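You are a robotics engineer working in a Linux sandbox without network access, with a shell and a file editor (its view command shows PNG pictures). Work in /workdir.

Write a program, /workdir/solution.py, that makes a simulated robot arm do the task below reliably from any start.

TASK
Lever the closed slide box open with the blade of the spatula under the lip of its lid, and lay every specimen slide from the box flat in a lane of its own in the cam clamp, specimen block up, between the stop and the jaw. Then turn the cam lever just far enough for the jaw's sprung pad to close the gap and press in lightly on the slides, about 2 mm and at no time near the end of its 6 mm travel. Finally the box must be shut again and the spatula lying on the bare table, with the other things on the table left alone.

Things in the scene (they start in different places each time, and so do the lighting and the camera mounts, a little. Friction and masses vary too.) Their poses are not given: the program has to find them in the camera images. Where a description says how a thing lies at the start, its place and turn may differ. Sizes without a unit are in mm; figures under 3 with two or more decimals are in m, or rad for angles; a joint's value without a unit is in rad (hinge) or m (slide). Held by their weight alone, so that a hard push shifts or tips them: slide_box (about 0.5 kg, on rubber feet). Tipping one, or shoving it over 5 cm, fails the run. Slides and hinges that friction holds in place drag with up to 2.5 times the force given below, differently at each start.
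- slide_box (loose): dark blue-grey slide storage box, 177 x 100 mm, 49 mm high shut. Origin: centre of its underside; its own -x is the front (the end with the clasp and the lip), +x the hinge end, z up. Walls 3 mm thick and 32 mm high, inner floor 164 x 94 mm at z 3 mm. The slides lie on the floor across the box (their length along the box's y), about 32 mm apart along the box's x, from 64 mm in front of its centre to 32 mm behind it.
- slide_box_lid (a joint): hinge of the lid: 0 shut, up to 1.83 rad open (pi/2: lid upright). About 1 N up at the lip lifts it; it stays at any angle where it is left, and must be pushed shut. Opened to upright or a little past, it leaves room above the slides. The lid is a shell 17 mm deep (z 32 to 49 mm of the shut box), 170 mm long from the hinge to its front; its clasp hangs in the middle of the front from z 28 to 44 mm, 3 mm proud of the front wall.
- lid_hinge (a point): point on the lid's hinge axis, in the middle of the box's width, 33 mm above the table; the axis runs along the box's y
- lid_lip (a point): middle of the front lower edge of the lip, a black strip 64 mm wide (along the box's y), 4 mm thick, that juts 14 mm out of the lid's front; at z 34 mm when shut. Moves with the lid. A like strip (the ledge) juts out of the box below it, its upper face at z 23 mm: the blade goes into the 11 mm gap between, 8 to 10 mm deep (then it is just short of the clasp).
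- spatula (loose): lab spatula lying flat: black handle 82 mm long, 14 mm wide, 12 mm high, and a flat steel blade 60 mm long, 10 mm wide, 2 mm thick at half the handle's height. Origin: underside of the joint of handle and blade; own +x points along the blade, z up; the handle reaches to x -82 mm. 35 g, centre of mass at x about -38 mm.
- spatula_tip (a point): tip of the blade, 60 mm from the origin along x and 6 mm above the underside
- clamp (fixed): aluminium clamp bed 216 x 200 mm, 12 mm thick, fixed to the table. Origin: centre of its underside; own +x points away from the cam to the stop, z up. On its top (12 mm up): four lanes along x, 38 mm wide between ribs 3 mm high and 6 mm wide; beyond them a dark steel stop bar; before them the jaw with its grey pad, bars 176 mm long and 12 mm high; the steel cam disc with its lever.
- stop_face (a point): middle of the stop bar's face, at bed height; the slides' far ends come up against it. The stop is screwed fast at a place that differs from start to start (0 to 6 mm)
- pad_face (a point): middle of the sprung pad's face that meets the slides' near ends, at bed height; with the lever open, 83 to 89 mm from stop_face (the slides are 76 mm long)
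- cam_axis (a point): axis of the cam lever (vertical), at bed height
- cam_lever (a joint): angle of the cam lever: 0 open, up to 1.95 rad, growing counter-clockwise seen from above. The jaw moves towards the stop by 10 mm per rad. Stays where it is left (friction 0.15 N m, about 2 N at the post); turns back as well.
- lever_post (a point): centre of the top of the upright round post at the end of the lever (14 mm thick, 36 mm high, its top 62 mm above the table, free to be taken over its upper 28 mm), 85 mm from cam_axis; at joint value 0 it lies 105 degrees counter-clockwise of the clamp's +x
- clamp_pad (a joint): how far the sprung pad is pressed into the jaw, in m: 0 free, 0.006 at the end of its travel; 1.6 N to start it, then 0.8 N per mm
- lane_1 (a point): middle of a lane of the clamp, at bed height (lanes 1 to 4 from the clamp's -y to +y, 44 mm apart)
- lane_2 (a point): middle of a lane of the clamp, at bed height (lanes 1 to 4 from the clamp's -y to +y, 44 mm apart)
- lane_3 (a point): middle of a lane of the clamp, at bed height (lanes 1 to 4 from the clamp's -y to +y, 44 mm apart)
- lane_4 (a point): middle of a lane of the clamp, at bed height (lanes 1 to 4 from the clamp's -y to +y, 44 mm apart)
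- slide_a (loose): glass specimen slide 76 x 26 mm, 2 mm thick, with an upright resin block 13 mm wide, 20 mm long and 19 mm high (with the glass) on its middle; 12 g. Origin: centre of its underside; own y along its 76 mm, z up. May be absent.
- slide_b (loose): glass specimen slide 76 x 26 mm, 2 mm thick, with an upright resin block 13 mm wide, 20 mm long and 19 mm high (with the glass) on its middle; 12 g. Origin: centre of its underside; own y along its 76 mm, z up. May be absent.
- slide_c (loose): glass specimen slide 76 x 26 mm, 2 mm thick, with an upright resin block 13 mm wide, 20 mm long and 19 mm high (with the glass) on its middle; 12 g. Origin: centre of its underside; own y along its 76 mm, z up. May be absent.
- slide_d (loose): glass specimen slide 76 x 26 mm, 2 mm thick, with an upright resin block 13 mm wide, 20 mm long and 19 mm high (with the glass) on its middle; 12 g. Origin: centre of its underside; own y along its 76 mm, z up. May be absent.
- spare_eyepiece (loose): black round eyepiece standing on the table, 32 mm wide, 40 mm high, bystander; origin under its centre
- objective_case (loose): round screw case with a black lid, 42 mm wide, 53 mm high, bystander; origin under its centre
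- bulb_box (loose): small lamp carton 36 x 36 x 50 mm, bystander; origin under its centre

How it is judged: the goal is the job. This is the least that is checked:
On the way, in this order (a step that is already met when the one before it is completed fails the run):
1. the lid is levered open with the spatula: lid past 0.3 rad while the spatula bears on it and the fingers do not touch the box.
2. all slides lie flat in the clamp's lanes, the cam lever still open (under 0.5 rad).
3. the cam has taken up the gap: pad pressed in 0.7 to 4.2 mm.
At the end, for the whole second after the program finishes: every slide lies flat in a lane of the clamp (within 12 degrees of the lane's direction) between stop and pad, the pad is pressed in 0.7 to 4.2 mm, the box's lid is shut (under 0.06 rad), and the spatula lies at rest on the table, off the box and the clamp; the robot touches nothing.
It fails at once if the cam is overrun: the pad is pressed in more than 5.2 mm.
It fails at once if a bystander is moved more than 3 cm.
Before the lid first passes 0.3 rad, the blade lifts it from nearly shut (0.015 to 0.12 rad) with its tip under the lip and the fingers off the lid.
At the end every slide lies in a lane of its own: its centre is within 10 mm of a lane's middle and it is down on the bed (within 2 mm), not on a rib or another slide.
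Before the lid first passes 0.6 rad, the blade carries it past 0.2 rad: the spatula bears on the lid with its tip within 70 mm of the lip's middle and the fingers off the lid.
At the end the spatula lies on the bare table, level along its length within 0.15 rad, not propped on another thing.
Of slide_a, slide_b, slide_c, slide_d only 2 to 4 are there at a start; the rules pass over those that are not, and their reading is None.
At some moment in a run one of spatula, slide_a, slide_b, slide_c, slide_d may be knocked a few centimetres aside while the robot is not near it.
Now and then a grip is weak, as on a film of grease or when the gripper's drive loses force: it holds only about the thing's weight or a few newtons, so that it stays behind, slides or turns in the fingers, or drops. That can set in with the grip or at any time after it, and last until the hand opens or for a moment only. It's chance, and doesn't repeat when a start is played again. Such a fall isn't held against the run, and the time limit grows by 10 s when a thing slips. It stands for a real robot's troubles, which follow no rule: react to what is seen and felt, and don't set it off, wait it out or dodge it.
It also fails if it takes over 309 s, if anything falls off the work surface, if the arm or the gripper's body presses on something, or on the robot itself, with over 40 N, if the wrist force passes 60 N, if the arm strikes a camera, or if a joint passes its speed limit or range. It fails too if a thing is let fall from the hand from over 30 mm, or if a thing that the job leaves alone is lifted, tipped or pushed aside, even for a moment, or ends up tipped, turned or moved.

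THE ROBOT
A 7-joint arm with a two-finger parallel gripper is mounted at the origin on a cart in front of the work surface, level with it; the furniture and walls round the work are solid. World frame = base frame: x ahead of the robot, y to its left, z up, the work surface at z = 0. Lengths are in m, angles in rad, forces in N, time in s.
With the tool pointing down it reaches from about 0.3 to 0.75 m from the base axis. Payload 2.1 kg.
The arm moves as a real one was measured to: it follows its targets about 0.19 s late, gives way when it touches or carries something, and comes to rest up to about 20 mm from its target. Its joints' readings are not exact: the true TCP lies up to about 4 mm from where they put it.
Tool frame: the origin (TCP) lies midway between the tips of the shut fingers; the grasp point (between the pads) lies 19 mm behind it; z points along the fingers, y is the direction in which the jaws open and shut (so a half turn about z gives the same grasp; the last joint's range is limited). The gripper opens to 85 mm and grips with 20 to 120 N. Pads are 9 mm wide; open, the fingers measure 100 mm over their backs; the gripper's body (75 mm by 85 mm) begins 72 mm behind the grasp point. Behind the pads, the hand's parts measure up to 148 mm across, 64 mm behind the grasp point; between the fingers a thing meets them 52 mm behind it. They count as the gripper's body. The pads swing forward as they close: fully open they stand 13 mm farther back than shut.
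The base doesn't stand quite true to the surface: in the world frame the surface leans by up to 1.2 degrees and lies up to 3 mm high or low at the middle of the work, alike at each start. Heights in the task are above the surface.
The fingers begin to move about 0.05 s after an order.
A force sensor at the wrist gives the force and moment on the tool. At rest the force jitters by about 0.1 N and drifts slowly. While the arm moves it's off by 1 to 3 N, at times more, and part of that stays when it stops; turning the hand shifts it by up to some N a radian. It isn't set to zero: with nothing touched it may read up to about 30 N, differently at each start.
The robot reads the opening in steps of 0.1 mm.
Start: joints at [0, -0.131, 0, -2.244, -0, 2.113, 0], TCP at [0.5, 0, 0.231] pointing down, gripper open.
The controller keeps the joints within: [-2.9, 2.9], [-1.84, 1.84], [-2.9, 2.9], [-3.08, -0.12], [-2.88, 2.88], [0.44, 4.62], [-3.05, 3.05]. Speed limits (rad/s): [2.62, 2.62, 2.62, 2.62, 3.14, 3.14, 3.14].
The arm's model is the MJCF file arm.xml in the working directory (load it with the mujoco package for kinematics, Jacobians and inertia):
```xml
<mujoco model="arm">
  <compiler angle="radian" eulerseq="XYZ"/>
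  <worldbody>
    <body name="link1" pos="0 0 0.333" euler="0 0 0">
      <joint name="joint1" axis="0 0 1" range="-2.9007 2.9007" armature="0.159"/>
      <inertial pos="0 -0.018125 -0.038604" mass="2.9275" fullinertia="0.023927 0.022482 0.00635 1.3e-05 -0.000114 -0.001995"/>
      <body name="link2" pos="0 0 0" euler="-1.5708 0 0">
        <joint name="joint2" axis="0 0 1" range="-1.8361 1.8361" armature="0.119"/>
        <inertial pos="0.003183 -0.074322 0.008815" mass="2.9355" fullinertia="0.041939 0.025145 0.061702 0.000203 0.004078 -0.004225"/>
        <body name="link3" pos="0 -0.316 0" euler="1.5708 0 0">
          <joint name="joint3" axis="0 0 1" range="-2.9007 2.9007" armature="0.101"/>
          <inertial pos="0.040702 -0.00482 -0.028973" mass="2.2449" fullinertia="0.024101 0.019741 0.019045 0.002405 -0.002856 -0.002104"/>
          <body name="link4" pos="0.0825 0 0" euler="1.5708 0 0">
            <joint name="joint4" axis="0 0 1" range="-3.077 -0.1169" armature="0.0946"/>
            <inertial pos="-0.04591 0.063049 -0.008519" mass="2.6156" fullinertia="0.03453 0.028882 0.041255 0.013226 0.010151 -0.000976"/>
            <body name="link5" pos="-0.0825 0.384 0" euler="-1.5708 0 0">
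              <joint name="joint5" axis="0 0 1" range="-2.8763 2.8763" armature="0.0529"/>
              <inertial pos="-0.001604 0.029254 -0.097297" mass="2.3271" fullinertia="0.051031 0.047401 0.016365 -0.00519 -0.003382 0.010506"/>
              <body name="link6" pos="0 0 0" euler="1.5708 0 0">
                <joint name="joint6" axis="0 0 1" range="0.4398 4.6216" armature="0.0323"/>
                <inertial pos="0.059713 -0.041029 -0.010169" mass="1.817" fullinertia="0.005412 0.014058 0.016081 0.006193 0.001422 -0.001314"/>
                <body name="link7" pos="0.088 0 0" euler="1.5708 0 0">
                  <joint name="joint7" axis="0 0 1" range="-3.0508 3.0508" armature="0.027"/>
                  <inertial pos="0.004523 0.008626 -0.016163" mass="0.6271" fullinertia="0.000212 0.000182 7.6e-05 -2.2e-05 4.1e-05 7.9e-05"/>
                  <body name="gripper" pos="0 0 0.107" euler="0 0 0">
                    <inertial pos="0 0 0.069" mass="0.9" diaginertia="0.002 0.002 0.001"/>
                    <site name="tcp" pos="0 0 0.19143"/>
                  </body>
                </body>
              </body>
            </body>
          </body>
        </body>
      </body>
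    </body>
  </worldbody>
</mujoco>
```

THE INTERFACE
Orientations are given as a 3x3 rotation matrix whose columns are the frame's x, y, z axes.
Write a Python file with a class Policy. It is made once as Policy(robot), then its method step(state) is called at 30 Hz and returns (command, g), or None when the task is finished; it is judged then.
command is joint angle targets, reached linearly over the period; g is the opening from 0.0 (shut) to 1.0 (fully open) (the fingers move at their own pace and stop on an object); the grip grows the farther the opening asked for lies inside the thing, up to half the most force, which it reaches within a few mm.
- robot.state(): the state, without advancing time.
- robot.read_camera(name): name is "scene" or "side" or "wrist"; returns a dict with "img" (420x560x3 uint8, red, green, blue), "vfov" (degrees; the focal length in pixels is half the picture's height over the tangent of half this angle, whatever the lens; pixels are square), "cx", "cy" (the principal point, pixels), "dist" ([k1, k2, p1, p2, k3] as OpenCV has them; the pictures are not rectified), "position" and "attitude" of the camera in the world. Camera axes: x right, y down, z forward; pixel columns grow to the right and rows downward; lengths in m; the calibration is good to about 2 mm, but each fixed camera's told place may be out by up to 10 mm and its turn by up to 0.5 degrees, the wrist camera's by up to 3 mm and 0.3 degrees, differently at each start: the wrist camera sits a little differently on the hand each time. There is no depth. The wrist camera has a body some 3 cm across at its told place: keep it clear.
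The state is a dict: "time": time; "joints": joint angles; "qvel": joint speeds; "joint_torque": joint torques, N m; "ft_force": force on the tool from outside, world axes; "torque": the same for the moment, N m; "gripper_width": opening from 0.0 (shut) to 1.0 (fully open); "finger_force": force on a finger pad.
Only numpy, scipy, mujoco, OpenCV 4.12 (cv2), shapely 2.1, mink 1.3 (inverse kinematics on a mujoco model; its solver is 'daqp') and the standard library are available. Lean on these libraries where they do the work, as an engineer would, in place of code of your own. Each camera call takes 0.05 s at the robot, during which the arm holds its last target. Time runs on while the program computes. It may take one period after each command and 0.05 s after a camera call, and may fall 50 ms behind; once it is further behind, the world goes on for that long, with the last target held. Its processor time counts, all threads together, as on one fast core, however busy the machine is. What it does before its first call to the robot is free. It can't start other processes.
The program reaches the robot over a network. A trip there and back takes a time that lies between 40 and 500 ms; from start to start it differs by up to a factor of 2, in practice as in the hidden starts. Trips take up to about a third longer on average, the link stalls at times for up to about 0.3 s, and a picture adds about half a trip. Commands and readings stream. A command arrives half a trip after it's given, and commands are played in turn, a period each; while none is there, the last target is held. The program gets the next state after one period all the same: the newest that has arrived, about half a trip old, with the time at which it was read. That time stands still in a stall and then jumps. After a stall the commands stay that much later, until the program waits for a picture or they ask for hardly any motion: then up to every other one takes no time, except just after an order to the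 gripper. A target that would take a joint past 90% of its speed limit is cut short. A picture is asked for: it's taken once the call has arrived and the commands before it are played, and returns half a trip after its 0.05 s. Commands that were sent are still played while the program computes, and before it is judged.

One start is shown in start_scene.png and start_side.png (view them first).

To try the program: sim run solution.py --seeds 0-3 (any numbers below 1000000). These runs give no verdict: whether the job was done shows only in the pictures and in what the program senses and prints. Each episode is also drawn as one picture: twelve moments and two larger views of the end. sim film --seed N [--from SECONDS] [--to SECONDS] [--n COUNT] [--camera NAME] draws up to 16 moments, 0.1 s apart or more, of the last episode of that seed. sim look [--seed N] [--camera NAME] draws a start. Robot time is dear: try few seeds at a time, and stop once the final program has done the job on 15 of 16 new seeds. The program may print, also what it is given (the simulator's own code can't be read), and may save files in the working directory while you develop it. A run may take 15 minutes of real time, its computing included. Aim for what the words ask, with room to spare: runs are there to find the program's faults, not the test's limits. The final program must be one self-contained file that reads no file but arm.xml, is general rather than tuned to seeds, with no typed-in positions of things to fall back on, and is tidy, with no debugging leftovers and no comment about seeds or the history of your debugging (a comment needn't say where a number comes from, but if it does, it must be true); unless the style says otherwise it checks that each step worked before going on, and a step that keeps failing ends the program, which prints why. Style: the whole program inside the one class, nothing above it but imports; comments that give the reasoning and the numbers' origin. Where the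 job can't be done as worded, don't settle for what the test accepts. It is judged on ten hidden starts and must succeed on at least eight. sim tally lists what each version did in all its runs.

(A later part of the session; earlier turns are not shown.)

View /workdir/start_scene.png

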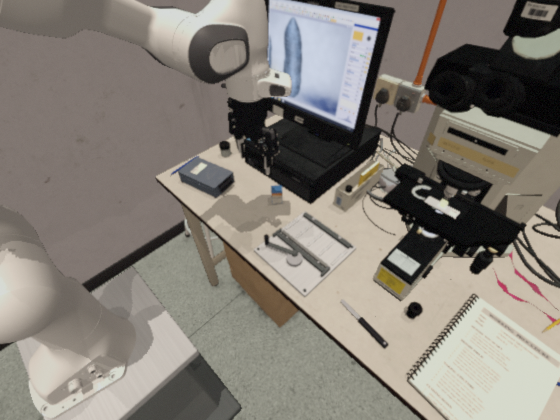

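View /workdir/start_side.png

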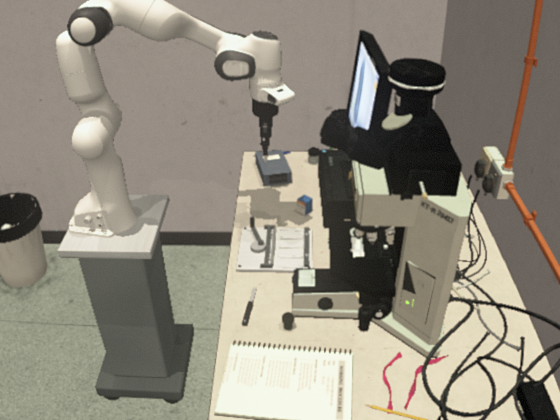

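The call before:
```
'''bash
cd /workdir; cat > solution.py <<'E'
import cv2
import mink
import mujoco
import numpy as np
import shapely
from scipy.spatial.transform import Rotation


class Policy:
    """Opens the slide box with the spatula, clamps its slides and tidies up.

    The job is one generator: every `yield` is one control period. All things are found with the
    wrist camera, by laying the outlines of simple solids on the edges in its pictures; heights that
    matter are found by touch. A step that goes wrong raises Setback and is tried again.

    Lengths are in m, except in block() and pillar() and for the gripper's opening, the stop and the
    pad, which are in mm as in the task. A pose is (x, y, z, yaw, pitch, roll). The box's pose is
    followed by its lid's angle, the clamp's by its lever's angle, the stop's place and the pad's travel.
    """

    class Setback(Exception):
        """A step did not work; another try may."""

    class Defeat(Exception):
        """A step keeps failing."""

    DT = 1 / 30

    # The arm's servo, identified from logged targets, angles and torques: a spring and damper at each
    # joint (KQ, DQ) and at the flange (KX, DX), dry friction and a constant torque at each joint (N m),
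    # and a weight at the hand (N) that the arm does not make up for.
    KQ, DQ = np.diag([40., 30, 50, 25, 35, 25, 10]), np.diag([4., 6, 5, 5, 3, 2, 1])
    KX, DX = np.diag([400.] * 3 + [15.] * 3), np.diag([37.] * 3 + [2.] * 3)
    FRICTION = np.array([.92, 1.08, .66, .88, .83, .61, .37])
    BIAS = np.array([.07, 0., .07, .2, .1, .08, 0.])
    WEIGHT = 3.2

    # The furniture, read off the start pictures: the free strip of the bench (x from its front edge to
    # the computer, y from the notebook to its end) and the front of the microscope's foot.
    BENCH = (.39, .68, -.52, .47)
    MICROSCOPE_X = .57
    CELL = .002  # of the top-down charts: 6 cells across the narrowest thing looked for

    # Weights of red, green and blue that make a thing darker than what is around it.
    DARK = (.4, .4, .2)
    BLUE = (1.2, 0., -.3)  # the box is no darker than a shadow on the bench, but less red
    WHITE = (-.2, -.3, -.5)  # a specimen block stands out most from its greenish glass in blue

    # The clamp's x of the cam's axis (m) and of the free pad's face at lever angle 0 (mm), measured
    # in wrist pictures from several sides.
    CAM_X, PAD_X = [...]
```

            yield from self.move([*self.ref[:2], touch[2] + .004, *self.ref[3:]])
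        yield from self.settle(.0012)
        self.held, self.slide_origin = "slide", self.ref.copy()
        yield from self.grip(0)
        yield from self.rise(self.SAFE)
        self.check_slide()

    def check_slide(self):
        """The 20 mm block reads 17 mm in a sound grip and 20 mm in a weak one."""
        if not 15 < self.width() < 21.5:
            raise self.Setback(f"the fingers, {self.width():.1f} mm apart, do not hold a slide by its ends")

    def fill_lane(self):
        pitch = self.ref[4]
        lanes, astray = yield from self.inspect_clamp()
        self.check_slide()
        free = [k for k, y in enumerate(self.LANES) if k not in lanes and all(
            self.footprint(s, self.block(-13, 13, -38, 38, 0, 0)).distance(
                self.footprint(self.clamp, self.block(0, 80, 1000 * y - 13, 1000 * y + 13, 0, 0))) > .002 for s in astray)]
        if not free:
            raise self.Setback("no lane is free")

        def spot(height):
            x = (self.PAD_X + 10 * self.clamp[6] + self.clamp[7]) / 2000
            p = self.place(self.frame(self.clamp), [x, self.LANES[free[0]], .012 + self.BLOCK_GRIP + height])
            return np.r_[p, self.clamp[3] + np.pi / 2, pitch, 0]

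        # The slide may have as little as 2.5 mm at each end, so the clamp is measured again from just
        # above its bars, where the errors of the arm's readings are the same as at the bed.
        yield from self.travel(spot(.02))
        view = yield from self.look()
        self.paint(view["clear"], view, self.place(view["hand"], self.block(-16, 16, -42, 42, -12, 12)), 0)
        self.clamp = self.fit([view], self.clamp_solids, self.clamp, [.002, .002, .0005, .002, 0, 0, 0, 0, 0], (5, 3, 2))[0]
        yield from self.move(spot(.017))
        yield from self.settle(.0006)
        self.check_slide()
        yield from self.set_slide_down(spot(0))
        self.say(f"slide laid in lane {free[0] + 1}")

    def lay_slide(self, pose):
        yield from self.travel(pose + [0, 0, .03, 0, 0, 0])
        yield from self.settle()
        yield from self.set_slide_down(pose)

    def set_slide_down(self, pose):
        yield from self.creep(pose[:3] - [0, 0, .012], .015, 1.5)
        yield from self.release(34)
        yield from self.move(self.ref + [0, 0, .02, 0, 0, 0])
        yield from self.rise(self.SAFE)

    # ---------------------------------------------------------------------------------------- the cam

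    def press(self):
        """How far the pad is pressed in (mm), negative while there is a gap. Its 3 N are lost in the
        lever's friction, so it is worked out from the stop, the slides' length and the jaw."""
        return self.PAD_X + 10 * self.clamp[6] + 76 - self.clamp[7]

    def post(self, angle, height):
        """The hand's pose on the lever's post, with the jaws along its path so that a pad pushes it."""
        bearing = np.radians(105) + angle
        p = [self.CAM_X + .085 * np.cos(bearing), .085 * np.sin(bearing), height]
        return np.r_[self.place(self.frame(self.clamp), p), self.clamp[3] + bearing - np.pi, 0, 0]

    def tighten(self):
        for _ in range(4):
            lanes, astray = yield from self.inspect_clamp()
            if astray or len(lanes) < self.slide_count:
                raise self.Setback("a slide has left its lane")
            # Once the pad bears on the slides, its own place against the jaw is a second measure.
            press = (self.press() + self.clamp[8]) / 2 if self.press() > 1 else self.press()
            if abs(press - self.PRESS) < .5:
                return self.say(f"{len(lanes)} slides clamped, pad pressed in {press:.1f} mm")
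            yield from self.turn_cam(self.clamp[6] + (self.PRESS - press) / 10)
        raise self.Setback("the pad does not come to 2 mm")

    def turn_cam(self, goal):
        start = self.clamp[6]
        self.opening = 34
        yield from self.travel(self.post(start, .075))
        yield from self.settle(.0015)
        if (yield from self.creep(self.post(start, .042)[:3], .04, 4)) is not None:
            raise self.Setback("the fingers came down on the lever")
        self.held = "post"
        yield from self.grip(0)

        def arc(u):
            if not 8 < self.width() < 17:  # the 14 mm post reads 11 mm in a sound grip
                raise self.Setback("the fingers lost the lever's post")
            self.clamp[6] = start + (goal - start) * u
            return self.post(self.clamp[6], .042)
        yield from self.follow(arc, 1.2 + 2 * abs(goal - start))
        yield from self.settle(.0015, loaded=True)  # 1.5 mm at the post are 0.2 mm at the pad
        yield from self.release(34)
        yield from self.rise(self.SAFE)

    # ------------------------------------------------------------------------------------- the motion

    def hand(self, joints=None):
        self.data.qpos[:] = self.state["joints"] if joints is None else joints
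        mujoco.mj_kinematics(self.model, self.data)
        T = np.eye(4)
        T[:3, :3], T[:3, 3] = self.data.site_xmat[0].reshape(3, 3), self.data.site_xpos[0]
        return T

    def width(self):
        return self.state["gripper_width"] * 85

    def tool(self, pose):
        """The tool frame for a pose of the hand; at pitch and roll 0 the fingers point down."""
        return self.frame(np.add(pose, [0, 0, 0, 0, 0, np.pi]))

    def halt(self, near_yaw):
        """Makes the place where the hand is its goal, so that it pushes on nothing."""
        T = self.hand()
        yaw, pitch, roll = Rotation.from_matrix(T[:3, :3] * [1, -1, -1]).as_euler("ZYX")
        self.ref = np.r_[T[:3, 3], near_yaw + (yaw - near_yaw + np.pi) % (2 * np.pi) - np.pi, pitch, roll]
        self.q_ref = np.array(self.state["joints"])
        self.speed, self.trim, self.side = np.zeros(7), np.zeros(7), np.zeros(7, int)

    def drive(self, ref):
        """One period towards a pose. The servo is soft, so the target is set off from the wanted angles
        by just enough for its spring to supply the torque that weight, friction, damping and inertia take."""
        force = np.array(self.state["ft_force"])
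        self.felt += (force - self.felt) * self.DT  # follows the sensor's offset, over a second
        if np.linalg.norm(force - self.felt) > 16:  # motion alone makes it stray by up to half that
            self.felt = force
            self.halt(self.ref[3])
            raise self.Setback("the hand ran into something")
        self.ref = np.array(ref, float)
        self.reach.set_target(mink.SE3.from_matrix(self.tool(ref)))
        self.config.update(self.q_ref)
        for _ in range(2):
            step = mink.solve_ik(self.config, [self.reach, self.elbow], 1., "daqp", 1e-6, limits=self.limits)
            self.config.integrate_inplace(step, 1.)
        # The angles of the period before are played, as speed and acceleration are known for those.
        q, ahead = self.q_ref, (self.config.q - self.q_ref) / self.DT
        speed, acceleration = (ahead + self.speed) / 2, (ahead - self.speed) / self.DT
        self.q_ref, self.speed = self.config.q, ahead
        self.side = np.where(np.abs(speed) > 1e-3, np.sign(speed), self.side).astype(int)
        self.data.qpos[:] = q
        mujoco.mj_forward(self.model, self.data)
        J, inertial = np.zeros((6, 7)), np.zeros(7)
        mujoco.mj_jacBody(self.model, self.data, J[:3], J[3:], self.model.body("gripper").id)
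        mujoco.mj_mulM(self.model, self.data, inertial, acceleration)
        inertial += J[:3].T @ J[:3] @ acceleration * self.WEIGHT / 9.81
        self.stiffness = self.KQ + J.T @ self.KX @ J
        self.standing = J[2] * self.WEIGHT + self.BIAS + self.friction[self.side + 1, range(7)]
        torque = self.standing + self.trim + inertial + (self.DQ + J.T @ self.DX @ J) @ speed
        self.command = q + np.linalg.solve(self.stiffness, torque)

    def hold(self, seconds):
        for _ in range(round(seconds / self.DT)):
            self.drive(self.ref)
            yield

    def wait_for(self, calm):
        """Holds until the last command has had time to show in the readings, and they are calm."""
        start = self.state["time"] + np.median(self.lags)
        while self.state["time"] < start + 1.5:
            yield from self.hold(self.DT)
            if self.state["time"] > start and calm():
                return

    def rest(self):
        yield from self.wait_for(lambda: np.abs(self.state["qvel"]).max() < .005)

    def follow(self, path, seconds):
        """Runs along path(0..1) with least jerk."""
        self.trim[:] = 0
        count = round(seconds / self.DT)
        for u in np.arange(1, count + 1) / count:
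            self.drive(path(u ** 3 * (10 - 15 * u + 6 * u * u)))
            yield

    def move(self, goal, bow=0.):
        """A straight move, or one that bows out in x at its middle. It accelerates with under 0.6 m/s^2:
        harder, the arm overshoots by some mm and friction holds it there."""
        start, way = self.ref, np.array(goal) - self.ref
        length, turn = np.linalg.norm(way[:3]), np.abs(way[3:]).max()
        seconds = max(length / .25, 3.2 * length ** .5, turn, 1.1 * turn ** .5, .3)
        yield from self.follow(lambda u: start + way * u + [4 * bow * u * (1 - u), 0, 0, 0, 0, 0], seconds)

    def rise(self, height):
        if self.ref[2] < height - .005:
            yield from self.move([*self.ref[:2], height, *self.ref[3:]])

    def travel(self, goal, height=SAFE):
        """Up, across and down. A load is carried round the carton, so that it cannot drop on it."""
        goal, bow = np.array(goal, float), 0.
        if np.linalg.norm(goal[:2] - self.ref[:2]) > .002 or abs(goal[3] - self.ref[3]) > .05:
            yield from self.rise(height)
            if self.held:
                u = (self.carton[1] - self.ref[1]) / (goal[1] - self.ref[1] + 1e-9)
                if .15 < u < .85:
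                    x = self.ref[0] + u * (goal[0] - self.ref[0])
                    bow = np.clip((self.carton[0] - .07 - x) / (4 * u * (1 - u)), -.08, 0)
            yield from self.move([*goal[:2], max(goal[2], height), *goal[3:]], bow)
        if np.abs(goal - self.ref).max() > 1e-4:
            yield from self.move(goal)

    def settle(self, tolerance=.0009, loaded=False):
        """Brings the hand to its goal. A joint stops where its spring has sunk to its friction, so each
        one is pushed the way it has to go, with what it turned out to need the last time."""
        for k in range(5):
            yield from self.rest()
            joints = self.state["joints"]
            off = np.linalg.inv(self.hand()) @ self.hand(self.q_ref)
            miss = max(np.linalg.norm(off[:3, 3]), Rotation.from_matrix(off[:3, :3]).magnitude() / 8)
            if miss > (.012 if loaded else .006):
                self.halt(self.ref[3])
                raise self.Setback(f"something holds the hand {1000 * miss:.0f} mm off its goal")
            extra = (self.stiffness @ (self.command - joints) - self.standing) * (self.side != 0)
            learnt = np.clip(extra / 2, -.1, .1) * (k > 0 and not loaded)  # only from slow, free motion
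            self.friction[self.side + 1, range(7)] += learnt
            if miss < tolerance or k == 4:
                return
            side = (np.sign(self.q_ref - joints) * (np.abs(self.q_ref - joints) > .0004)).astype(int)
            self.trim, self.side = (extra - learnt) * (side == self.side), side

    def force(self):
        """The mean of five readings, good to about 0.2 N at rest."""
        readings = []
        for _ in range(5):
            yield from self.hold(self.DT)
            readings.append(self.state["ft_force"])
        return np.mean(readings, axis=0)

    def creep(self, goal, speed, push):
        """Moves slowly to a point, or until something pushes back; returns where the TCP met it, if so."""
        yield from self.rest()
        free = yield from self.force()
        self.trim[:] = 0
        left = np.linalg.norm(goal - self.ref[:3])
        way = np.r_[(goal - self.ref[:3]) / left, 0, 0, 0]
        while left > 0:
            pushes, pace = [0., 0.], 0.
            while left > 0 and min(pushes[-2:]) < push:
                pace = min(pace + .2 * self.DT, speed, (.2 * left) ** .5 + .002)
                stride = min(pace * self.DT, left)
                left -= stride
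                self.drive(self.ref + way * stride)
                yield
                pushes.append((free - self.state["ft_force"]) @ way[:3])
            # The sensor strays while the arm moves: a touch counts if it is still there at rest.
            yield from self.rest()
            met = self.hand()[:3, 3]
            if (free - (yield from self.force())) @ way[:3] > .8 * push:
                yield from self.move(self.ref + way * ((met - self.ref[:3]) @ way[:3]))
                yield from self.rest()
                return self.hand()[:3, 3]
        return None

    def grip(self, opening):
        self.opening, widths = opening, []

        def still():
            widths.append((self.state["time"], self.width()))
            earlier = [w for t, w in widths if t < self.state["time"] - .06]
            return earlier and abs(earlier[-1] - self.width()) < .15
        yield from self.wait_for(still)

    def release(self, opening):
        yield from self.rest()
        self.halt(self.ref[3])
        yield from self.grip(opening)
        self.held = None

    # ------------------------------------------------------------------------------------- the shapes
    # Sizes that the task does not give were measured in wrist pictures.

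    @staticmethod
    def frame(pose):
        T = np.eye(4)
        T[:3, :3], T[:3, 3] = Rotation.from_euler("ZYX", pose[3:6]).as_matrix(), pose[:3]
        return T

    @staticmethod
    def place(T, points):
        return np.asarray(points) @ T[:3, :3].T + T[:3, 3]

    def local(self, pose, point):
        return self.place(np.linalg.inv(self.frame(pose)), point[:3])

    def footprint(self, pose, solid):
        return shapely.MultiPoint(self.place(self.frame(pose), solid)[:, :2]).convex_hull

    @staticmethod
    def block(x0, x1, y0, y1, z0, z1):
        return np.array([(x, y, z) for x in (x0, x1) for y in (y0, y1) for z in (z0, z1)]) / 1000

    @staticmethod
    def pillar(x, y, radius, z0, z1):
        a = np.arange(16) * np.pi / 8
        return np.vstack([np.c_[x + radius * np.cos(a), y + radius * np.sin(a), z + 0 * a] for z in (z0, z1)]) / 1000

    def gripper_solids(self, width):
        """What hides the camera's view, with a margin, in the tool frame."""
        w, z = width / 2, -13 * (width / 85) ** 2.8
        solids = [self.block(-14, 40, -90, 90, -100, -76)]
        for s in (-1, 1):
            solids += [self.block(-6, 6, s * (w - 1), s * (w + 9), z - 50, z + 1),
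                       self.block(-9, 9, s * (w + 1), s * (w + 16), z - 55, z - 20),
                       np.vstack([self.block(-17, 17, s * (w + 4), s * (w + 28), z - 55, z - 42),
                                  self.block(-20, 20, s * 15, s * 72, -100, -85)])]
        return solids

    def clamp_solids(self, x):
        """The dark parts: stop, pad, jaw, post, lever, hub, the jaw's guides and the corner screws."""
        angle, stop, press = x[6:]
        B, C, pad = self.block, self.pillar, self.PAD_X + 10 * angle
        lever = self.frame([self.CAM_X, 0, 0, np.radians(105) + angle, 0, 0])
        solids = [B(stop, stop + 13.7, -88, 88, 12, 23.5), B(pad - 8 - press, pad - press, -85.7, 85.7, 12, 24),
                  B(pad - 26, pad - 14, -88, 88, 12, 24)]
        solids += [self.place(lever, s) for s in (C(85, 0, 6.9, 26, 62), B(0, 85, -6, 6, 27, 30), C(0, 0, 9, 27, 34))]
        solids += [B(-39, -5.6, s * 89.4, s * 95.4, 12, 25.7) for s in (-1, 1)]
        solids += [C(a * 98.2, b * 90, 4.4, 12, 14.5) for a in (-1, 1) for b in (-1, 1)]
        T = self.frame(x)
        return [self.place(T, s) for s in solids]

    def lid_frame(self, angle):
        return self.frame([.085, 0, .033, 0, angle, 0])

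    def box_solids(self, x):
        """Lid, lip, body and ledge."""
        T, B = self.frame(x), self.block
        lid = T @ self.lid_frame(x[6])
        return [self.place(lid, B(-170, 0, -50, 50, -1, 16)), self.place(lid, B(-184, -170, -32, 32, 1, 5)),
                self.place(T, B(-85, 85, -50, 50, 1, 32)), self.place(T, B(-99, -85, -32, 32, 19, 23))]

    def handle_solids(self, x):
        return [self.place(self.frame(x), self.block(-81.5, -.5, -6.6, 6.6, .5, 11.5))]  # its edges are rounded

    def floor(self, point):
        """The height of what a thing at this place lies on."""
        if (np.abs(self.local(self.clamp, [*point[:2], 0])[:2]) < [.108, .1]).all():
            return self.clamp[2] + .012
        if (np.abs(self.local(self.box, [*point[:2], 0])[:2]) < [.085, .05]).all():
            return self.box[2] + .003
        return self.clamp[2]

    # ----------------------------------------------------------------------------------- the pictures

    def look(self):
        yield from self.rest()
        shot = self.robot.read_camera("wrist")
        state = self.robot.state()
        self.lags.append(state["time"] - self.state["time"] + .04)  # a picture takes about as long as an order
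        self.state = state
        return self.digest(shot, state)

    def digest(self, shot, state):
        """A rectified picture with its camera and a mask of where the gripper is not in the way."""
        height, width = shot["img"].shape[:2]
        focal = height / 2 / np.tan(np.radians(shot["vfov"]) / 2)
        K = np.array([[focal, 0, shot["cx"]], [0, focal, shot["cy"]], [0, 0, 1]])
        maps = cv2.initUndistortRectifyMap(K, np.array(shot["dist"]), None, K, (width, height), cv2.CV_32FC1)
        hand = self.hand(state["joints"])
        view = dict(img=cv2.remap(shot["img"], *maps, cv2.INTER_CUBIC).astype(np.float32), K=K, hand=hand,
                    R=np.array(shot["attitude"]), p=shot["position"] + hand[:3, :3] @ self.eye,
                    clear=np.pad(np.ones((height - 6, width - 6), np.uint8), 3))
        for solid in self.gripper_solids(state["gripper_width"] * 85):
            self.paint(view["clear"], view, self.place(hand, solid), 0)
        return view

    @staticmethod
    def project(view, points):
        c = (points - view["p"]) @ view["R"] @ view["K"].T
        return c[..., :2] / np.maximum(c[..., 2:], .02)

    def paint(self, canvas, view, solid, value):
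        hull = cv2.convexHull(np.round(self.project(view, solid) * 16).astype(np.int32))
        cv2.fillConvexPoly(canvas, hull, value, shift=4)

    @staticmethod
    def sample(image, uv, mode=cv2.INTER_LINEAR):
        uv = uv.astype(np.float32)
        return cv2.remap(image, uv[..., 0], uv[..., 1], mode)

    def outline(self, view, solids):
        """Points every 3 pixels round each solid's silhouette: the corners they lie between and how far
        along, their place, their outward normal and their solid."""
        rows, first = [], 0
        for k, solid in enumerate(solids):
            uv = self.project(view, solid)
            a = cv2.convexHull(uv.astype(np.float32), returnPoints=False)[:, 0]
            b = np.roll(a, -1)
            along = uv[b] - uv[a]
            length = np.linalg.norm(along, axis=1) + 1e-9
            count = np.minimum(np.round(length / 3), 200).astype(int)
            e = np.repeat(range(len(a)), count)
            t = (np.arange(len(e)) - np.repeat(np.cumsum(count) - count, count) + .5) / count[e]
            normal = (along[:, ::-1] * [1, -1] / length[:, None])[e]
            rows.append(np.c_[a[e] + first, b[e] + first, t, uv[a[e]] + t[:, None] * along[e], normal, k + 0 * t])
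            first += len(solid)
        return np.vstack(rows)

    def edges(self, view, solids, reach, tint):
        """The visible outline points, and how many pixels outward of each the picture has an edge (NaN
        for none). With a tint only edges that are lighter outside count; without, any change of colour."""
        rows, steps = self.outline(view, solids), np.arange(-reach - 1, reach + 1.1, .5)
        cover = np.zeros_like(view["clear"])
        for solid in solids:
            self.paint(cover, view, solid, 1)
        uv, normal = rows[:, None, 3:5], rows[:, None, 5:7]
        line = uv + steps[:, None] * normal
        keep = self.sample(view["clear"], line, cv2.INTER_NEAREST).all(1)
        keep &= ~self.sample(cover, uv + [[2], [3]] * normal, cv2.INTER_NEAREST).any(1)
        profile = self.sample(view["img"], line, cv2.INTER_CUBIC)[keep]
        change = profile[:, 3:] - profile[:, :-3]
        rise = np.linalg.norm(change, axis=2) / 1.7 if tint is None else change @ tint
        # Judged against its brightness, a dark thing's edge beats that of the shadow beside it.
        contrast = rise / ((profile[:, 3:] + profile[:, :-3]).mean(2) / 2 + 15)
        mid, n = (steps[3:] + steps[:-3]) / 2, np.arange(len(rise))
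        peak = (rise[:, 1:-1] >= rise[:, :-2]) & (rise[:, 1:-1] > rise[:, 2:])
        i = 1 + np.argmax(contrast[:, 1:-1] * peak * (1 - .4 * (mid[1:-1] / reach) ** 2), axis=1)
        before, top, after = rise[n, i - 1], rise[n, i], rise[n, i + 1]
        shift = mid[i] + .25 * (after - before) / np.maximum(2 * top - before - after, 1e-6)
        return rows[keep], np.where(peak[n, i - 1] & (top > 7), shift, np.nan)  # noise is 2 grey levels

    def fit(self, views, build, guess, spread, reaches=(8, 5, 3, 2), tint=DARK):
        """Fits the solids build(x) to the edges, looking less far each round. x is drawn to the guess
        according to its spread (0: fixed). Returns x and, by solid, the outline points that lie on an edge
        and those in view."""
        guess, spread = np.array(guess, float), np.array(spread, float)
        x, free = guess.copy(), np.flatnonzero(spread)
        for reach in reaches:
            solids = build(x)
            corners = np.array([np.vstack(solids)] + [np.vstack(build(x + dx)) for dx in np.diag(spread / 1000)[free]])
            slopes, shifts, parts = [], [], []
            for view in views:
                rows, shift = self.edges(view, solids, reach, tint)
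                uv = self.project(view, corners)
                slope, (a, b), t = (uv[1:] - uv[0]) * 1000, rows[:, :2].T.astype(int), rows[:, 2:3]
                slopes.append(((slope[:, a] * (1 - t) + slope[:, b] * t) * rows[:, 5:7]).sum(2).T)
                shifts.append(shift)
                parts.append(rows[:, 7].astype(int))
            J, shift, part = np.vstack(slopes), np.concatenate(shifts), np.concatenate(parts)
            ok, step = np.isfinite(shift), np.zeros(len(free))
            for _ in range(8):  # least squares, reweighted (Cauchy) against edges of other things
                weighted = J[ok].T / (1 + ((shift[ok] - J[ok] @ step) / (.2 * reach)) ** 2)
                step = np.linalg.solve(weighted @ J[ok] + np.eye(len(free)),
                                       weighted @ shift[ok] - (x - guess)[free] / spread[free])
            x[free] += step * spread[free]
        good = np.abs(shift - J @ step) < 1
        return x, np.bincount(part, good, len(solids)), np.bincount(part, minlength=len(solids))

    def best_fit(self, views, build, guesses, *how):
        fits = [self.fit(views, build, guess, *how) for guess in guesses]
        return max(fits, key=lambda f: 3 * f[1].sum() - f[2].sum())  # a miss costs half of what a hit earns

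    def chart(self, views, height, feature):
        """A top-down map of the bench, true for things at this height, of a feature of the colours."""
        x0, x1, y0, y1 = self.BENCH
        grid = np.stack(np.broadcast_arrays(np.arange(x0, x1, self.CELL)[:, None], np.arange(y0, y1, self.CELL), height), -1)
        total, count = np.zeros((2, *grid.shape[:2]), np.float32)
        for view in views:
            uv = self.project(view, grid)
            seen = self.sample(view["clear"], uv, cv2.INTER_NEAREST)
            img = self.sample(view["img"], uv)
            img[seen == 0] = np.median(img[seen > 0], axis=0)
            total += feature(img) * seen
            count += seen
        return total / np.maximum(count, 1)

    @staticmethod
    def darkness(img):
        """How much darker than its surroundings something under 38 mm wide is; wide shadows drop out."""
        grey = img.mean(2) + 5
        return np.clip(.85 - grey / cv2.morphologyEx(grey, cv2.MORPH_CLOSE, np.ones((19, 19))), 0, .55)

    @staticmethod
    def blueness(img):
        """Above the bench's: about 0.2 for the box and 0.5 for the carton's top."""
        blue = (img[..., 2] - img[..., 0]) / (img[..., 2] + img[..., 0] + 20)
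        return blue - np.median(blue)

    def stamp(self, canvas, solid, corner, value):
        """Fills a solid's outline in a chart whose first cell is at this corner."""
        cells = (solid[:, :2] - corner)[:, ::-1] / self.CELL
        cv2.fillConvexPoly(canvas, cv2.convexHull(np.round(cells * 16).astype(np.int32)), value, shift=4)

    def search(self, chart, solids, yaws, count=1):
        """The poses at which the chart is highest inside the solids, compared with 10 mm around them."""
        half = int(np.linalg.norm(np.vstack(solids)[:, :2], axis=1).max() / self.CELL) + 6
        best, turn = np.full(chart.shape, -np.inf), np.zeros(chart.shape)
        for yaw in yaws:
            shape, T = np.zeros((2 * half + 1,) * 2, np.uint8), self.frame([0, 0, 0, yaw, 0, 0])
            for solid in solids:
                self.stamp(shape, self.place(T, solid), -half * self.CELL, 1)
            ring = cv2.dilate(shape, cv2.getStructuringElement(cv2.MORPH_ELLIPSE, (11, 11))) - shape
            score = cv2.filter2D(chart, -1, shape / shape.sum() - ring / ring.sum(), borderType=cv2.BORDER_CONSTANT)
            turn[score > best] = yaw
            best = np.maximum(best, score)
        return [np.array([self.BENCH[0] + i * self.CELL, self.BENCH[2] + j * self.CELL, 0, turn[i, j], 0, 0])
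                for i, j in self.peaks(best, 15, 0)[:count]]

    @staticmethod
    def peaks(score, apart, least):
        cells = np.argwhere((score == cv2.dilate(score, np.ones((apart, apart)))) & (score > least))
        return cells[np.argsort(-score[tuple(cells.T)])]

    # --------------------------------------------------------------------------------- finding things

    def calibrate(self, views):
        """Corrects the camera's told place on the hand, from the black pads of the open fingers."""
        def pads(x):
            return [self.block(-4.5, 4.5, s * 42.5, s * 43.8, -52, -13) - x for s in (-1, 1)]
        clear = np.zeros_like(views[0]["clear"])
        clear[:300] = 1  # farther down the pads merge with the black knuckles
        in_hand = [dict(v, R=v["hand"][:3, :3].T @ v["R"], p=self.place(np.linalg.inv(v["hand"]), v["p"]), clear=clear)
                   for v in views]
        shift, good, seen = self.fit(in_hand, pads, np.zeros(3), [.003] * 3, (10, 8, 5, 3, 2))
        if good.sum() < .5 * seen.sum():
            raise self.Setback("the fingers' pads are not to be seen")
        self.eye += shift
        for view in views:
            view["p"] = view["p"] + view["hand"][:3, :3] @ shift

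    def find_box(self, views):
        chart = np.clip(self.chart(views, .049, self.blueness), 0, .15)
        guess, = self.search(chart, [self.block(-85, 85, -50, 50, 0, 49)], np.arange(0, np.pi, .07))
        guesses = [np.r_[guess - [0, 0, 0, flip, 0, 0], 0] for flip in (0, np.pi)]  # the lip tells the front
        box, good, seen = self.best_fit(views, self.box_solids, guesses, [.01, .01, .003, .1, 0, 0, 0], (10, 8, 5, 3, 2), self.BLUE)
        if good.sum() < max(.35 * seen.sum(), 60):
            raise self.Setback("the box is not to be seen")
        return box

    def measure_box(self, view):
        """Updates the box's pose and returns the lid's angle, which may be any."""
        guesses = [np.r_[self.box[:6], angle] for angle in np.arange(0, 1.85, .09)]
        box, good, seen = self.best_fit([view], self.box_solids, guesses, [.002, .002, 0, .01, 0, 0, .05], (10, 6, 3, 2), self.BLUE)
        if good.sum() < max(.35 * seen.sum(), 30):
            raise self.Setback("the box is not where it was")
        self.box = box
        return box[6]

    def find_clamp(self, views):
        rest = [.15, 82, 0]  # the lever nearly open, the stop in the middle of its range
        guess, = self.search(self.chart(views, .024, self.darkness), self.clamp_solids([0] * 6 + rest), np.arange(-1, 1, .04))
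        guesses = [np.r_[guess, angle, rest[1:]] for angle in (0, .15, .3)]
        clamp, good, seen = self.best_fit(views, self.clamp_solids, guesses, [.01, .01, .003, .1, .005, .005, .1, 3, 0], (10, 8, 5, 3, 2))
        if good.sum() < max(.4 * seen.sum(), 150):
            raise self.Setback("the clamp is not to be seen")
        return clamp

    def measure_clamp(self, view):
        """Updates the clamp, lever, stop and pad. If the lever is not where it was left, all its range is tried."""
        for angles in ([self.clamp[6]], np.arange(0, 1.95, .12)):
            guesses = [np.r_[self.clamp[:6], a, self.clamp[7], np.clip(self.press() + 10 * (a - self.clamp[6]), 0, 6)]
                       for a in angles]
            clamp, good, seen = self.best_fit([view], self.clamp_solids, guesses, [.005, .005, .002, .02, .002, .002, .1, 2, 1])
            if good[3:5].sum() > .5 * seen[3:5].sum() and good[0] > .5 * seen[0] > 0:
                self.clamp = clamp
                return
        raise self.Setback("the clamp's lever and stop are not to be made out")

    def find_carton(self, views):
        """The one bystander that may stand between the box and the clamp."""
        chart = np.clip(self.chart(views, .05, self.blueness) - .25, 0, .15)
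        found = self.search(chart, [self.block(-18, 18, -18, 18, 0, 50)], np.arange(0, np.pi / 2, .3))
        if not found:
            raise self.Setback("the carton is not to be seen")
        return found[0][:2]

    def find_spatula(self, views):
        """A dark bar of the handle's size, told from other bars, and its ends from each other, by the
        bright rivet near its tail and by the steel blade, which is bluer than the bench beside it."""
        chart = self.chart(views, .01, self.darkness)
        for solid in self.clamp_solids(self.clamp):
            self.stamp(chart, solid, self.BENCH[::2], 0)
        spots = np.array([[(x, y, 12) for x in (-76.5, -75, -73.5) for y in (-1.5, 0, 1.5)],
                          [(x, 0, 12) for x in np.linspace(-66, -10, 9)],
                          *([(x, y, 7) for x in np.linspace(12, 52, 9)] for y in (0, -11, 11))]) / 1000
        best, found = 1., None
        for guess in self.search(chart, [self.block(-41, 41, -6, 6, 0, 12)], np.arange(0, np.pi, .07), 5):
            for yaw in (guess[3], guess[3] - np.pi):
                start = [guess[0] + .041 * np.cos(yaw), guess[1] + .041 * np.sin(yaw), self.floor(guess), yaw, 0, 0]
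                pose, good, seen = self.fit(views, self.handle_solids, start, [.01, .01, 0, .1, 0, 0])
                for view in views:
                    uv = self.project(view, self.place(self.frame(pose), spots))
                    if good.sum() < .6 * seen.sum() or not self.sample(view["clear"], uv[:2], cv2.INTER_NEAREST).all():
                        continue
                    colours = self.sample(view["img"], uv)
                    grey, blue = colours.mean(2), np.median(self.blueness(colours), axis=1)
                    rivet = np.clip((grey[0].max() - grey[1].max()) / 25, 0, 2)
                    score = rivet + np.clip((blue[2] - blue[3:].max()) / .025, 0, 1.5) + good.sum() / seen.sum() - 1
                    if score > best:
                        best, found = score, pose
        return found

    def find_slides(self, view):
        """Each small white blob is tried as a specimen block: it is one if the outline of a glass, which
        is pale but lighter or darker than what it lies on, can be laid round it."""
        white = view["img"][..., 2]
        size = int(.013 * view["K"][0, 0] / view["p"][2]) | 1  # the block's width in pixels
        blobs = cv2.morphologyEx(white, cv2.MORPH_TOPHAT, np.ones((2 * size + 1,) * 2))
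        blobs = np.minimum(blobs, 30) * (white > .9 * np.percentile(white, 99.9)) * view["clear"]
        blobs = cv2.GaussianBlur(blobs, (0, 0), size / 3)
        # Pairs of points 1.5 mm inside and outside of the glass's outline, for each turn and shift tried.
        rim = [[(s * (13 + d), y, 2) for s in (-1, 1) for y in np.linspace(-35, 35, 12)]
               + [(x, s * (38 + d), 2) for s in (-1, 1) for x in (-8, 0, 8)] for d in (-1.5, 1.5)]
        tried = np.array([(x, y, 0, yaw, 0, 0) for x in np.arange(-3, 4, 1.5) / 1000 for y in np.arange(-3, 4, 1.5) / 1000
                          for yaw in np.arange(0, np.pi, .05)])
        turns = Rotation.from_euler("z", tried[:, 3:4]).as_matrix()
        rims = np.einsum("nij,spj->snpi", turns, np.array(rim) / 1000) + tried[:, None, :3]
        slides = []
        for v, u in self.peaks(blobs, size, 8)[:12]:
            ray = view["R"] @ np.linalg.solve(view["K"], [u, v, 1])
            z = self.floor(view["p"] + ray * (.015 - view["p"][2]) / ray[2])
            middle = view["p"] + ray * (z + .0105 - view["p"][2]) / ray[2] - [0, 0, .0105]
            inner, outer = (self.sample(view["img"], uv) for uv in self.project(view, rims + middle))
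            hits = np.minimum(np.linalg.norm(inner - outer, axis=2) / 20, 1) * (inner.mean(2) > .55 * view["img"][v, u].mean())
            guess = tried[np.argmax(hits.mean(1))] + np.r_[middle, 0, 0, 0]
            glass, good, seen = self.fit([view], lambda x: [self.place(self.frame(x), self.block(-13, 13, -38, 38, 1, 2))],
                                         guess, [.003, .003, 0, .05, 0, 0], (4, 3, 2), None)
            block, sharp, around = self.fit([view], lambda x: [self.place(self.frame(x), self.block(-6.2, 6.2, -9.7, 9.7, 3, 19))],
                                            glass, [.002, .002, 0, .02, 0, 0], (4, 3, 2), self.WHITE)
            self.trace(glass, block, good, seen, sharp, around, hits.mean(1).max())
            if (good[0] > max(.55 * seen[0], 25) and sharp[0] > max(.4 * around[0], 8)
                    and all(np.linalg.norm(s[:2] - block[:2]) > .012 for s in slides)):
                slides.append((glass + block) / 2)
        return slides

    def trace(self, *a):
        pass
E
cat > dev/h.py <<'E'
import sys,glob,time;sys.path[:0]=['dev','.']
from u import *; import solution
P=solution.Policy(None)
def run(n): return pickle.load(open(glob.glob('data/r_%03d*'%n)[0],'rb'))
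def view(o):
    P.eye=o['eye'].copy();P.state=o['st']
    if o['box'] is not None: P.box=o['box'].copy()
    if o['clamp'] is not None: P.clamp=o['clamp'].copy()
    return P.digest(o,o['st'])
def draw(v,solids,S=3,crop=None):
    im=np.clip(v['img'],0,255).astype(np.uint8)
    im=cv2.resize(im,None,fx=S,fy=S,interpolation=cv2.INTER_CUBIC)
    for s in solids:
        h=cv2.convexHull((((P.project(v,s)+.5)*S-.5)*16).round().astype(np.int32)); cv2.polylines(im,[h],True,(255,0,0),1,cv2.LINE_AA,4)
    return im if crop is None else im[crop[0]*S:crop[1]*S,crop[2]*S:crop[3]*S]
E
cat > dev/t3.py <<'E'
from h import *
P.trace=lambda g,b,go,se,sh,ar,h:print('     ',g[:4],(b-g)[:2]*1e3,'%d/%d %d/%d %.2f'%(go[0],se[0],sh[0],ar[0],h))
for n,sl,lid,sp,cl in ((0,[21,22,23,24],[8,9,12,14,15,16,17,18,21],[4,5,19],[]),(2,[17,18,22,23,24,27,28],[7,8,13,14,15,28,29],[4,16],[17,24,27])):
    pics=run(n)[1];t=time.process_time()
    V=[view(o) for o in pics[:4]];P.calibrate(V);P.box=P.find_box(V);P.clamp=P.find_clamp(V);print(P.eye,P.box,P.clamp,P.find_carton(V),P.find_spatula(V),time.process_time()-t)
    for i in sl:
        v=view(pics[i]);t=time.process_time();print('slides',i,len(P.find_slides(v)),time.process_time()-t)
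    for i in lid:
        v=view(pics[i]);t=time.process_time();P.measure_box(v);print('lid',i,P.box,time.process_time()-t)
    for i in sp:
        v=view(pics[i]);t=time.process_time();print('sp',i,P.find_spatula([v]),time.process_time()-t)
    for i in cl:
        v=view(pics[i]);P.clamp[6]=.2;t=time.process_time();P.measure_clamp(v);print('cl',i,P.clamp,P.press(),time.process_time()-t)
E
OMP_NUM_THREADS=1 OPENBLAS_NUM_THREADS=1 python dev/t3.py
```

```text
[-0.0019  0.0011  0.0003] [ 0.4954  0.295  -0.      1.3597  0.      0.      0.    ] [ 0.5317 -0.0807 -0.0009  0.1412 -0.     -0.0013  0.1337 80.7755  0.    ] [0.618 0.094] [ 0.4253 -0.3356 -0.0009  1.7945  0.      0.    ] 3.7285442289999997
      [0.5043 0.33   0.0017 1.32  ] [-0.3685 -0.744 ] 57/58 17/22 1.00
      [0.4803 0.236  0.0017 1.3564] [-0.7526  0.3081] 63/65 20/20 1.00
      [0.4864 0.2664 0.0017 1.3317] [-0.6507 -0.5325] 60/62 20/20 0.97
      [0.5315 0.323  0.0017 1.3172] [1.798  1.1243] 40/58 13/22 0.71
      [ 0.783   0.2733 -0.001   2.7495] [-0.0245 -0.0591] 4/35 1/14 0.31
slides 21 4 0.0998369970000006
      [0.5032 0.3317 0.0017 1.3211] [-0.6979 -0.1872] 77/79 25/30 1.00
      [0.4793 0.2374 0.0017 1.3589] [-0.9888  0.3793] 83/89 30/30 1.00
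      [0.4852 0.268  0.0017 1.3342] [-1.1946 -0.3997] 82/85 19/30 1.00
      [0.5302 0.3246 0.0017 1.3111] [ 1.5211 -0.2856] 48/79 18/30 0.61
slides 22 4 0.08085405499999965
      [0.4784 0.2379 0.0017 1.3619] [0.4647 0.1183] 101/105 31/37 1.00
      [0.4844 0.2685 0.0017 1.335 ] [ 0.5075 -0.7003] 99/101 18/35 1.00
      [0.5292 0.3253 0.0017 1.3178] [-0.6901 -0.9955] 43/70 16/35 0.60
      [0.5024 0.3322 0.0017 1.3216] [ 0.3923 -0.9699] 66/67 15/19 0.97
slides 23 4 0.08337337000000034
      [0.5034 0.3325 0.0017 1.3253] [-1.6768 -1.0108] 33/39 24/35 0.60
      [0.4847 0.2687 0.0017 1.3475] [-0.8495  0.9737] 83/95 22/36 1.00
      [0.4787 0.2383 0.0017 1.3606] [-1.1454 -0.2686] 89/97 21/34 1.00
      [0.5279 0.3223 0.0017 1.012 ] [ 0.2452 -1.1236] 20/40 7/19 0.50
slides 24 3 0.08271883000000013
lid 8 [ 0.4939  0.2974  0.      1.3635  0.      0.     -0.009 ] 0.4140737199999993
lid 9 [ 0.4937  0.2984 -0.0016  1.3669  0.      0.      0.0019] 0.44569577300000063
lid 12 [ 0.4935  0.2987 -0.0013  1.3678  0.      0.     -0.0001] 0.48436174799999954
lid 14 [ 0.4938  0.298  -0.0013  1.3647  0.      0.      0.1525] 0.43134684900000053
lid 15 [ 0.4934  0.2971 -0.0013  1.3722  0.      0.      0.5602] 0.35348398000000003
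lid 16 [ 0.4949  0.2963 -0.0013  1.3656  0.      0.      1.1841] 0.2858461909999992
lid 17 [ 0.4958  0.298  -0.0013  1.3658  0.      0.      1.7249] 0.26635804799999985
lid 18 [ 0.4951  0.2954 -0.0013  1.3654  0.      0.     -0.1299] 0.2798585349999998
lid 21 [ 0.4976  0.2963 -0.0013  1.3633  0.      0.     -0.0994] 0.2843548190000007
sp 4 [ 0.427  -0.3336 -0.001   1.7986  0.      0.    ] 0.842040184
sp 5 None 0.8498604689999993
sp 19 [ 0.4263 -0.3365 -0.001   1.8124  0.      0.    ] 0.8556274760000004
[-0.0014 -0.0018  0.0002] [ 0.5647  0.3028 -0.      1.7154  0.      0.      0.    ] [ 0.5354 -0.1023 -0.0003 -0.0694 -0.0028 -0.0027  0.194  83.7986  0.    ] [0.592 0.118] [ 0.5077 -0.368  -0.0003  1.8887  0.      0.    ] 3.5844035670000007
      [ 0.6091 -0.048   0.0119  1.5072] [ 0.4387 -1.8918] 39/87 13/33 0.58
      [ 0.4968 -0.0503  0.0119  3.0741] [0. 0.] 45/87 0/32 0.59
      [ 0.5661 -0.0475  0.0119  1.7159] [0.8309 1.229 ] 30/87 6/31 0.66
      [ 0.5327 -0.1828  0.0119  1.8327] [ 0.4003 -0.3545] 7/67 4/26 0.41
      [ 0.6099 -0.1873  0.0119  1.3998] [0.1786 0.9332] 2/61 3/30 0.36
      [ 0.5384 -0.1478  0.0119  0.1581] [-0.7769 -0.1208] 20/103 7/36 0.55
      [ 0.5834 -0.0977  0.0119  1.5116] [ 0.5834 -0.3569] 14/93 10/33 0.42
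      [ 0.5405 -0.1045  0.0119  2.8655] [ 0.4289 -0.6015] 15/94 5/32 0.52
      [ 0.5777 -0.1847  0.0119  1.4371] [-0.1854  0.2005] 11/60 2/28 0.40
      [ 0.5519 -0.1892  0.0119  1.0667] [-0.3132 -0.0737] 14/57 2/20 0.47
      [ 0.5585 -0.1026  0.0119  1.236 ] [-1.9892 -0.8372] 11/93 4/31 0.45
      [ 0.4706 -0.073   0.0119  1.5008] [0.0102 0.1446] 32/90 1/34 0.50
slides 17 0 0.2126472459999995
      [0.5618 0.3373 0.0022 1.7043] [-0.5068 -0.2619] 82/82 23/30 1.00
      [0.5875 0.3107 0.0022 2.1376] [-0.0407  2.9948] 60/84 10/30 0.72
      [0.5639 0.2955 0.0022 2.1515] [-0.0734 -0.8159] 83/86 17/30 1.00
      [0.5899 0.3384 0.0022 1.6031] [0.4943 2.0584] 36/82 15/32 0.62
      [0.6289 0.3517 0.0007 0.1488] [ 1.2005 -0.1477] 30/62 5/31 0.60
slides 18 2 0.09759123699999961
      [ 0.5778 -0.168   0.0118  1.5137] [-0.6203  0.4011] 77/87 23/31 0.99
      [ 0.6    -0.1765  0.0118  1.2681] [ 1.3536 -0.5237] 33/89 7/32 0.68
slides 22 1 0.050000252000000245
      [0.5639 0.2955 0.0022 2.1532] [-0.0529 -0.7578] 83/85 16/30 1.00
      [0.5882 0.3096 0.0022 2.0711] [ 2.624  -0.9081] 42/85 12/30 0.70
      [ 0.6291  0.3515 -0.0002  0.1502] [0.759  0.2106] 28/62 4/31 0.59
slides 23 1 0.06613903699999923
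      [ 0.579  -0.1677  0.0118  1.4968] [-0.9068 -0.0164] 76/104 19/41 0.97
      [ 0.6013 -0.1692  0.0118  1.5148] [-0.1754 -1.4695] 57/104 18/41 0.68
      [ 0.5531 -0.1856  0.0118  1.1702] [-0.6609 -0.9794] 20/59 5/20 0.48
      [ 0.5694 -0.1861  0.0118  2.0976] [0.7216 0.0456] 14/58 3/22 0.46
      [ 0.554  -0.1431  0.0118  0.8703] [ 0.8071 -0.3118] 25/104 5/36 0.56
      [ 0.5579 -0.1045  0.0118  1.3279] [-1.6874  0.0846] 15/95 6/33 0.44
      [ 0.6092 -0.087   0.0118  3.0749] [ 0.8061 -0.3347] 39/92 9/35 0.55
slides 24 1 0.13330130900000015
      [ 0.579  -0.1677  0.0124  1.5028] [-0.8548 -0.0227] 87/104 19/41 0.99
      [ 0.6012 -0.1682  0.0124  1.5452] [-0.1003 -2.0511] 57/105 19/42 0.69
      [ 0.5663 -0.1426  0.0124  1.0208] [-1.2563 -0.063 ] 22/104 5/37 0.60
      [ 0.5585 -0.0962  0.0124  3.076 ] [ 0.3641 -0.0239] 48/97 1/33 0.57
      [ 0.6099 -0.0744  0.0124 -0.0677] [ 0.6528 -1.4852] 33/91 15/36 0.53
slides 27 1 0.09796936899999942
      [0.5663 0.2924 0.0022 2.1412] [-0.5549  1.0697] 59/60 16/22 1.00
      [0.5896 0.3078 0.0022 2.1619] [ 0.959  -1.9022] 42/60 14/22 0.83
      [0.5108 0.487  0.0003 1.7121] [ 1.1697 -0.126 ] 24/50 5/18 0.66
      [0.6316 0.3537 0.0003 0.1413] [0.7124 0.5278] 26/60 2/21 0.59
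      [0.6844 0.4455 0.0003 2.6251] [-0.0135 -0.5129] 15/52 6/22 0.47
slides 28 2 0.09343332999999987
lid 7 [ 0.5633  0.3054 -0.      1.7179  0.      0.     -0.0029] 0.39574253299999995
lid 8 [ 0.5629  0.3062 -0.001   1.7226  0.      0.      0.0078] 0.4376369440000012
lid 13 [ 0.5635  0.3051 -0.0008  1.7199  0.      0.      0.4091] 0.393979642999998
lid 14 [ 0.5651  0.303  -0.0008  1.7235  0.      0.      1.7568] 0.278357450999998
lid 15 [ 0.5651  0.3031 -0.0008  1.7163  0.      0.     -0.1093] 0.2781140999999998
lid 28 [ 0.5668  0.3054 -0.0008  1.7263  0.      0.      1.7457] 0.2622480799999991
lid 29 [ 0.5653  0.3055 -0.0008  1.7172  0.      0.      0.0141] 0.28879264700000107
sp 4 [ 0.5089 -0.3663 -0.0001  1.8907  0.      0.    ] 0.8511995710000022
sp 16 [ 0.5089 -0.367  -0.0001  1.9082  0.      0.    ] 0.8437326880000029
cl 17 [ 0.537  -0.0989  0.0006 -0.0661 -0.0066 -0.006   0.1944 84.4128 -0.0542] -10.868692066098077 0.05188786899999798
cl 24 [ 0.537  -0.0988  0.0004 -0.0665 -0.0067 -0.007   0.196  84.5539 -0.1188] -10.993559665904357 0.04930246800000049
cl 27 [ 0.5371 -0.0985  0.0004 -0.066  -0.0077 -0.0065  1.4945 84.5492  2.6249] 1.9955847286666142 0.8393979499999986
```

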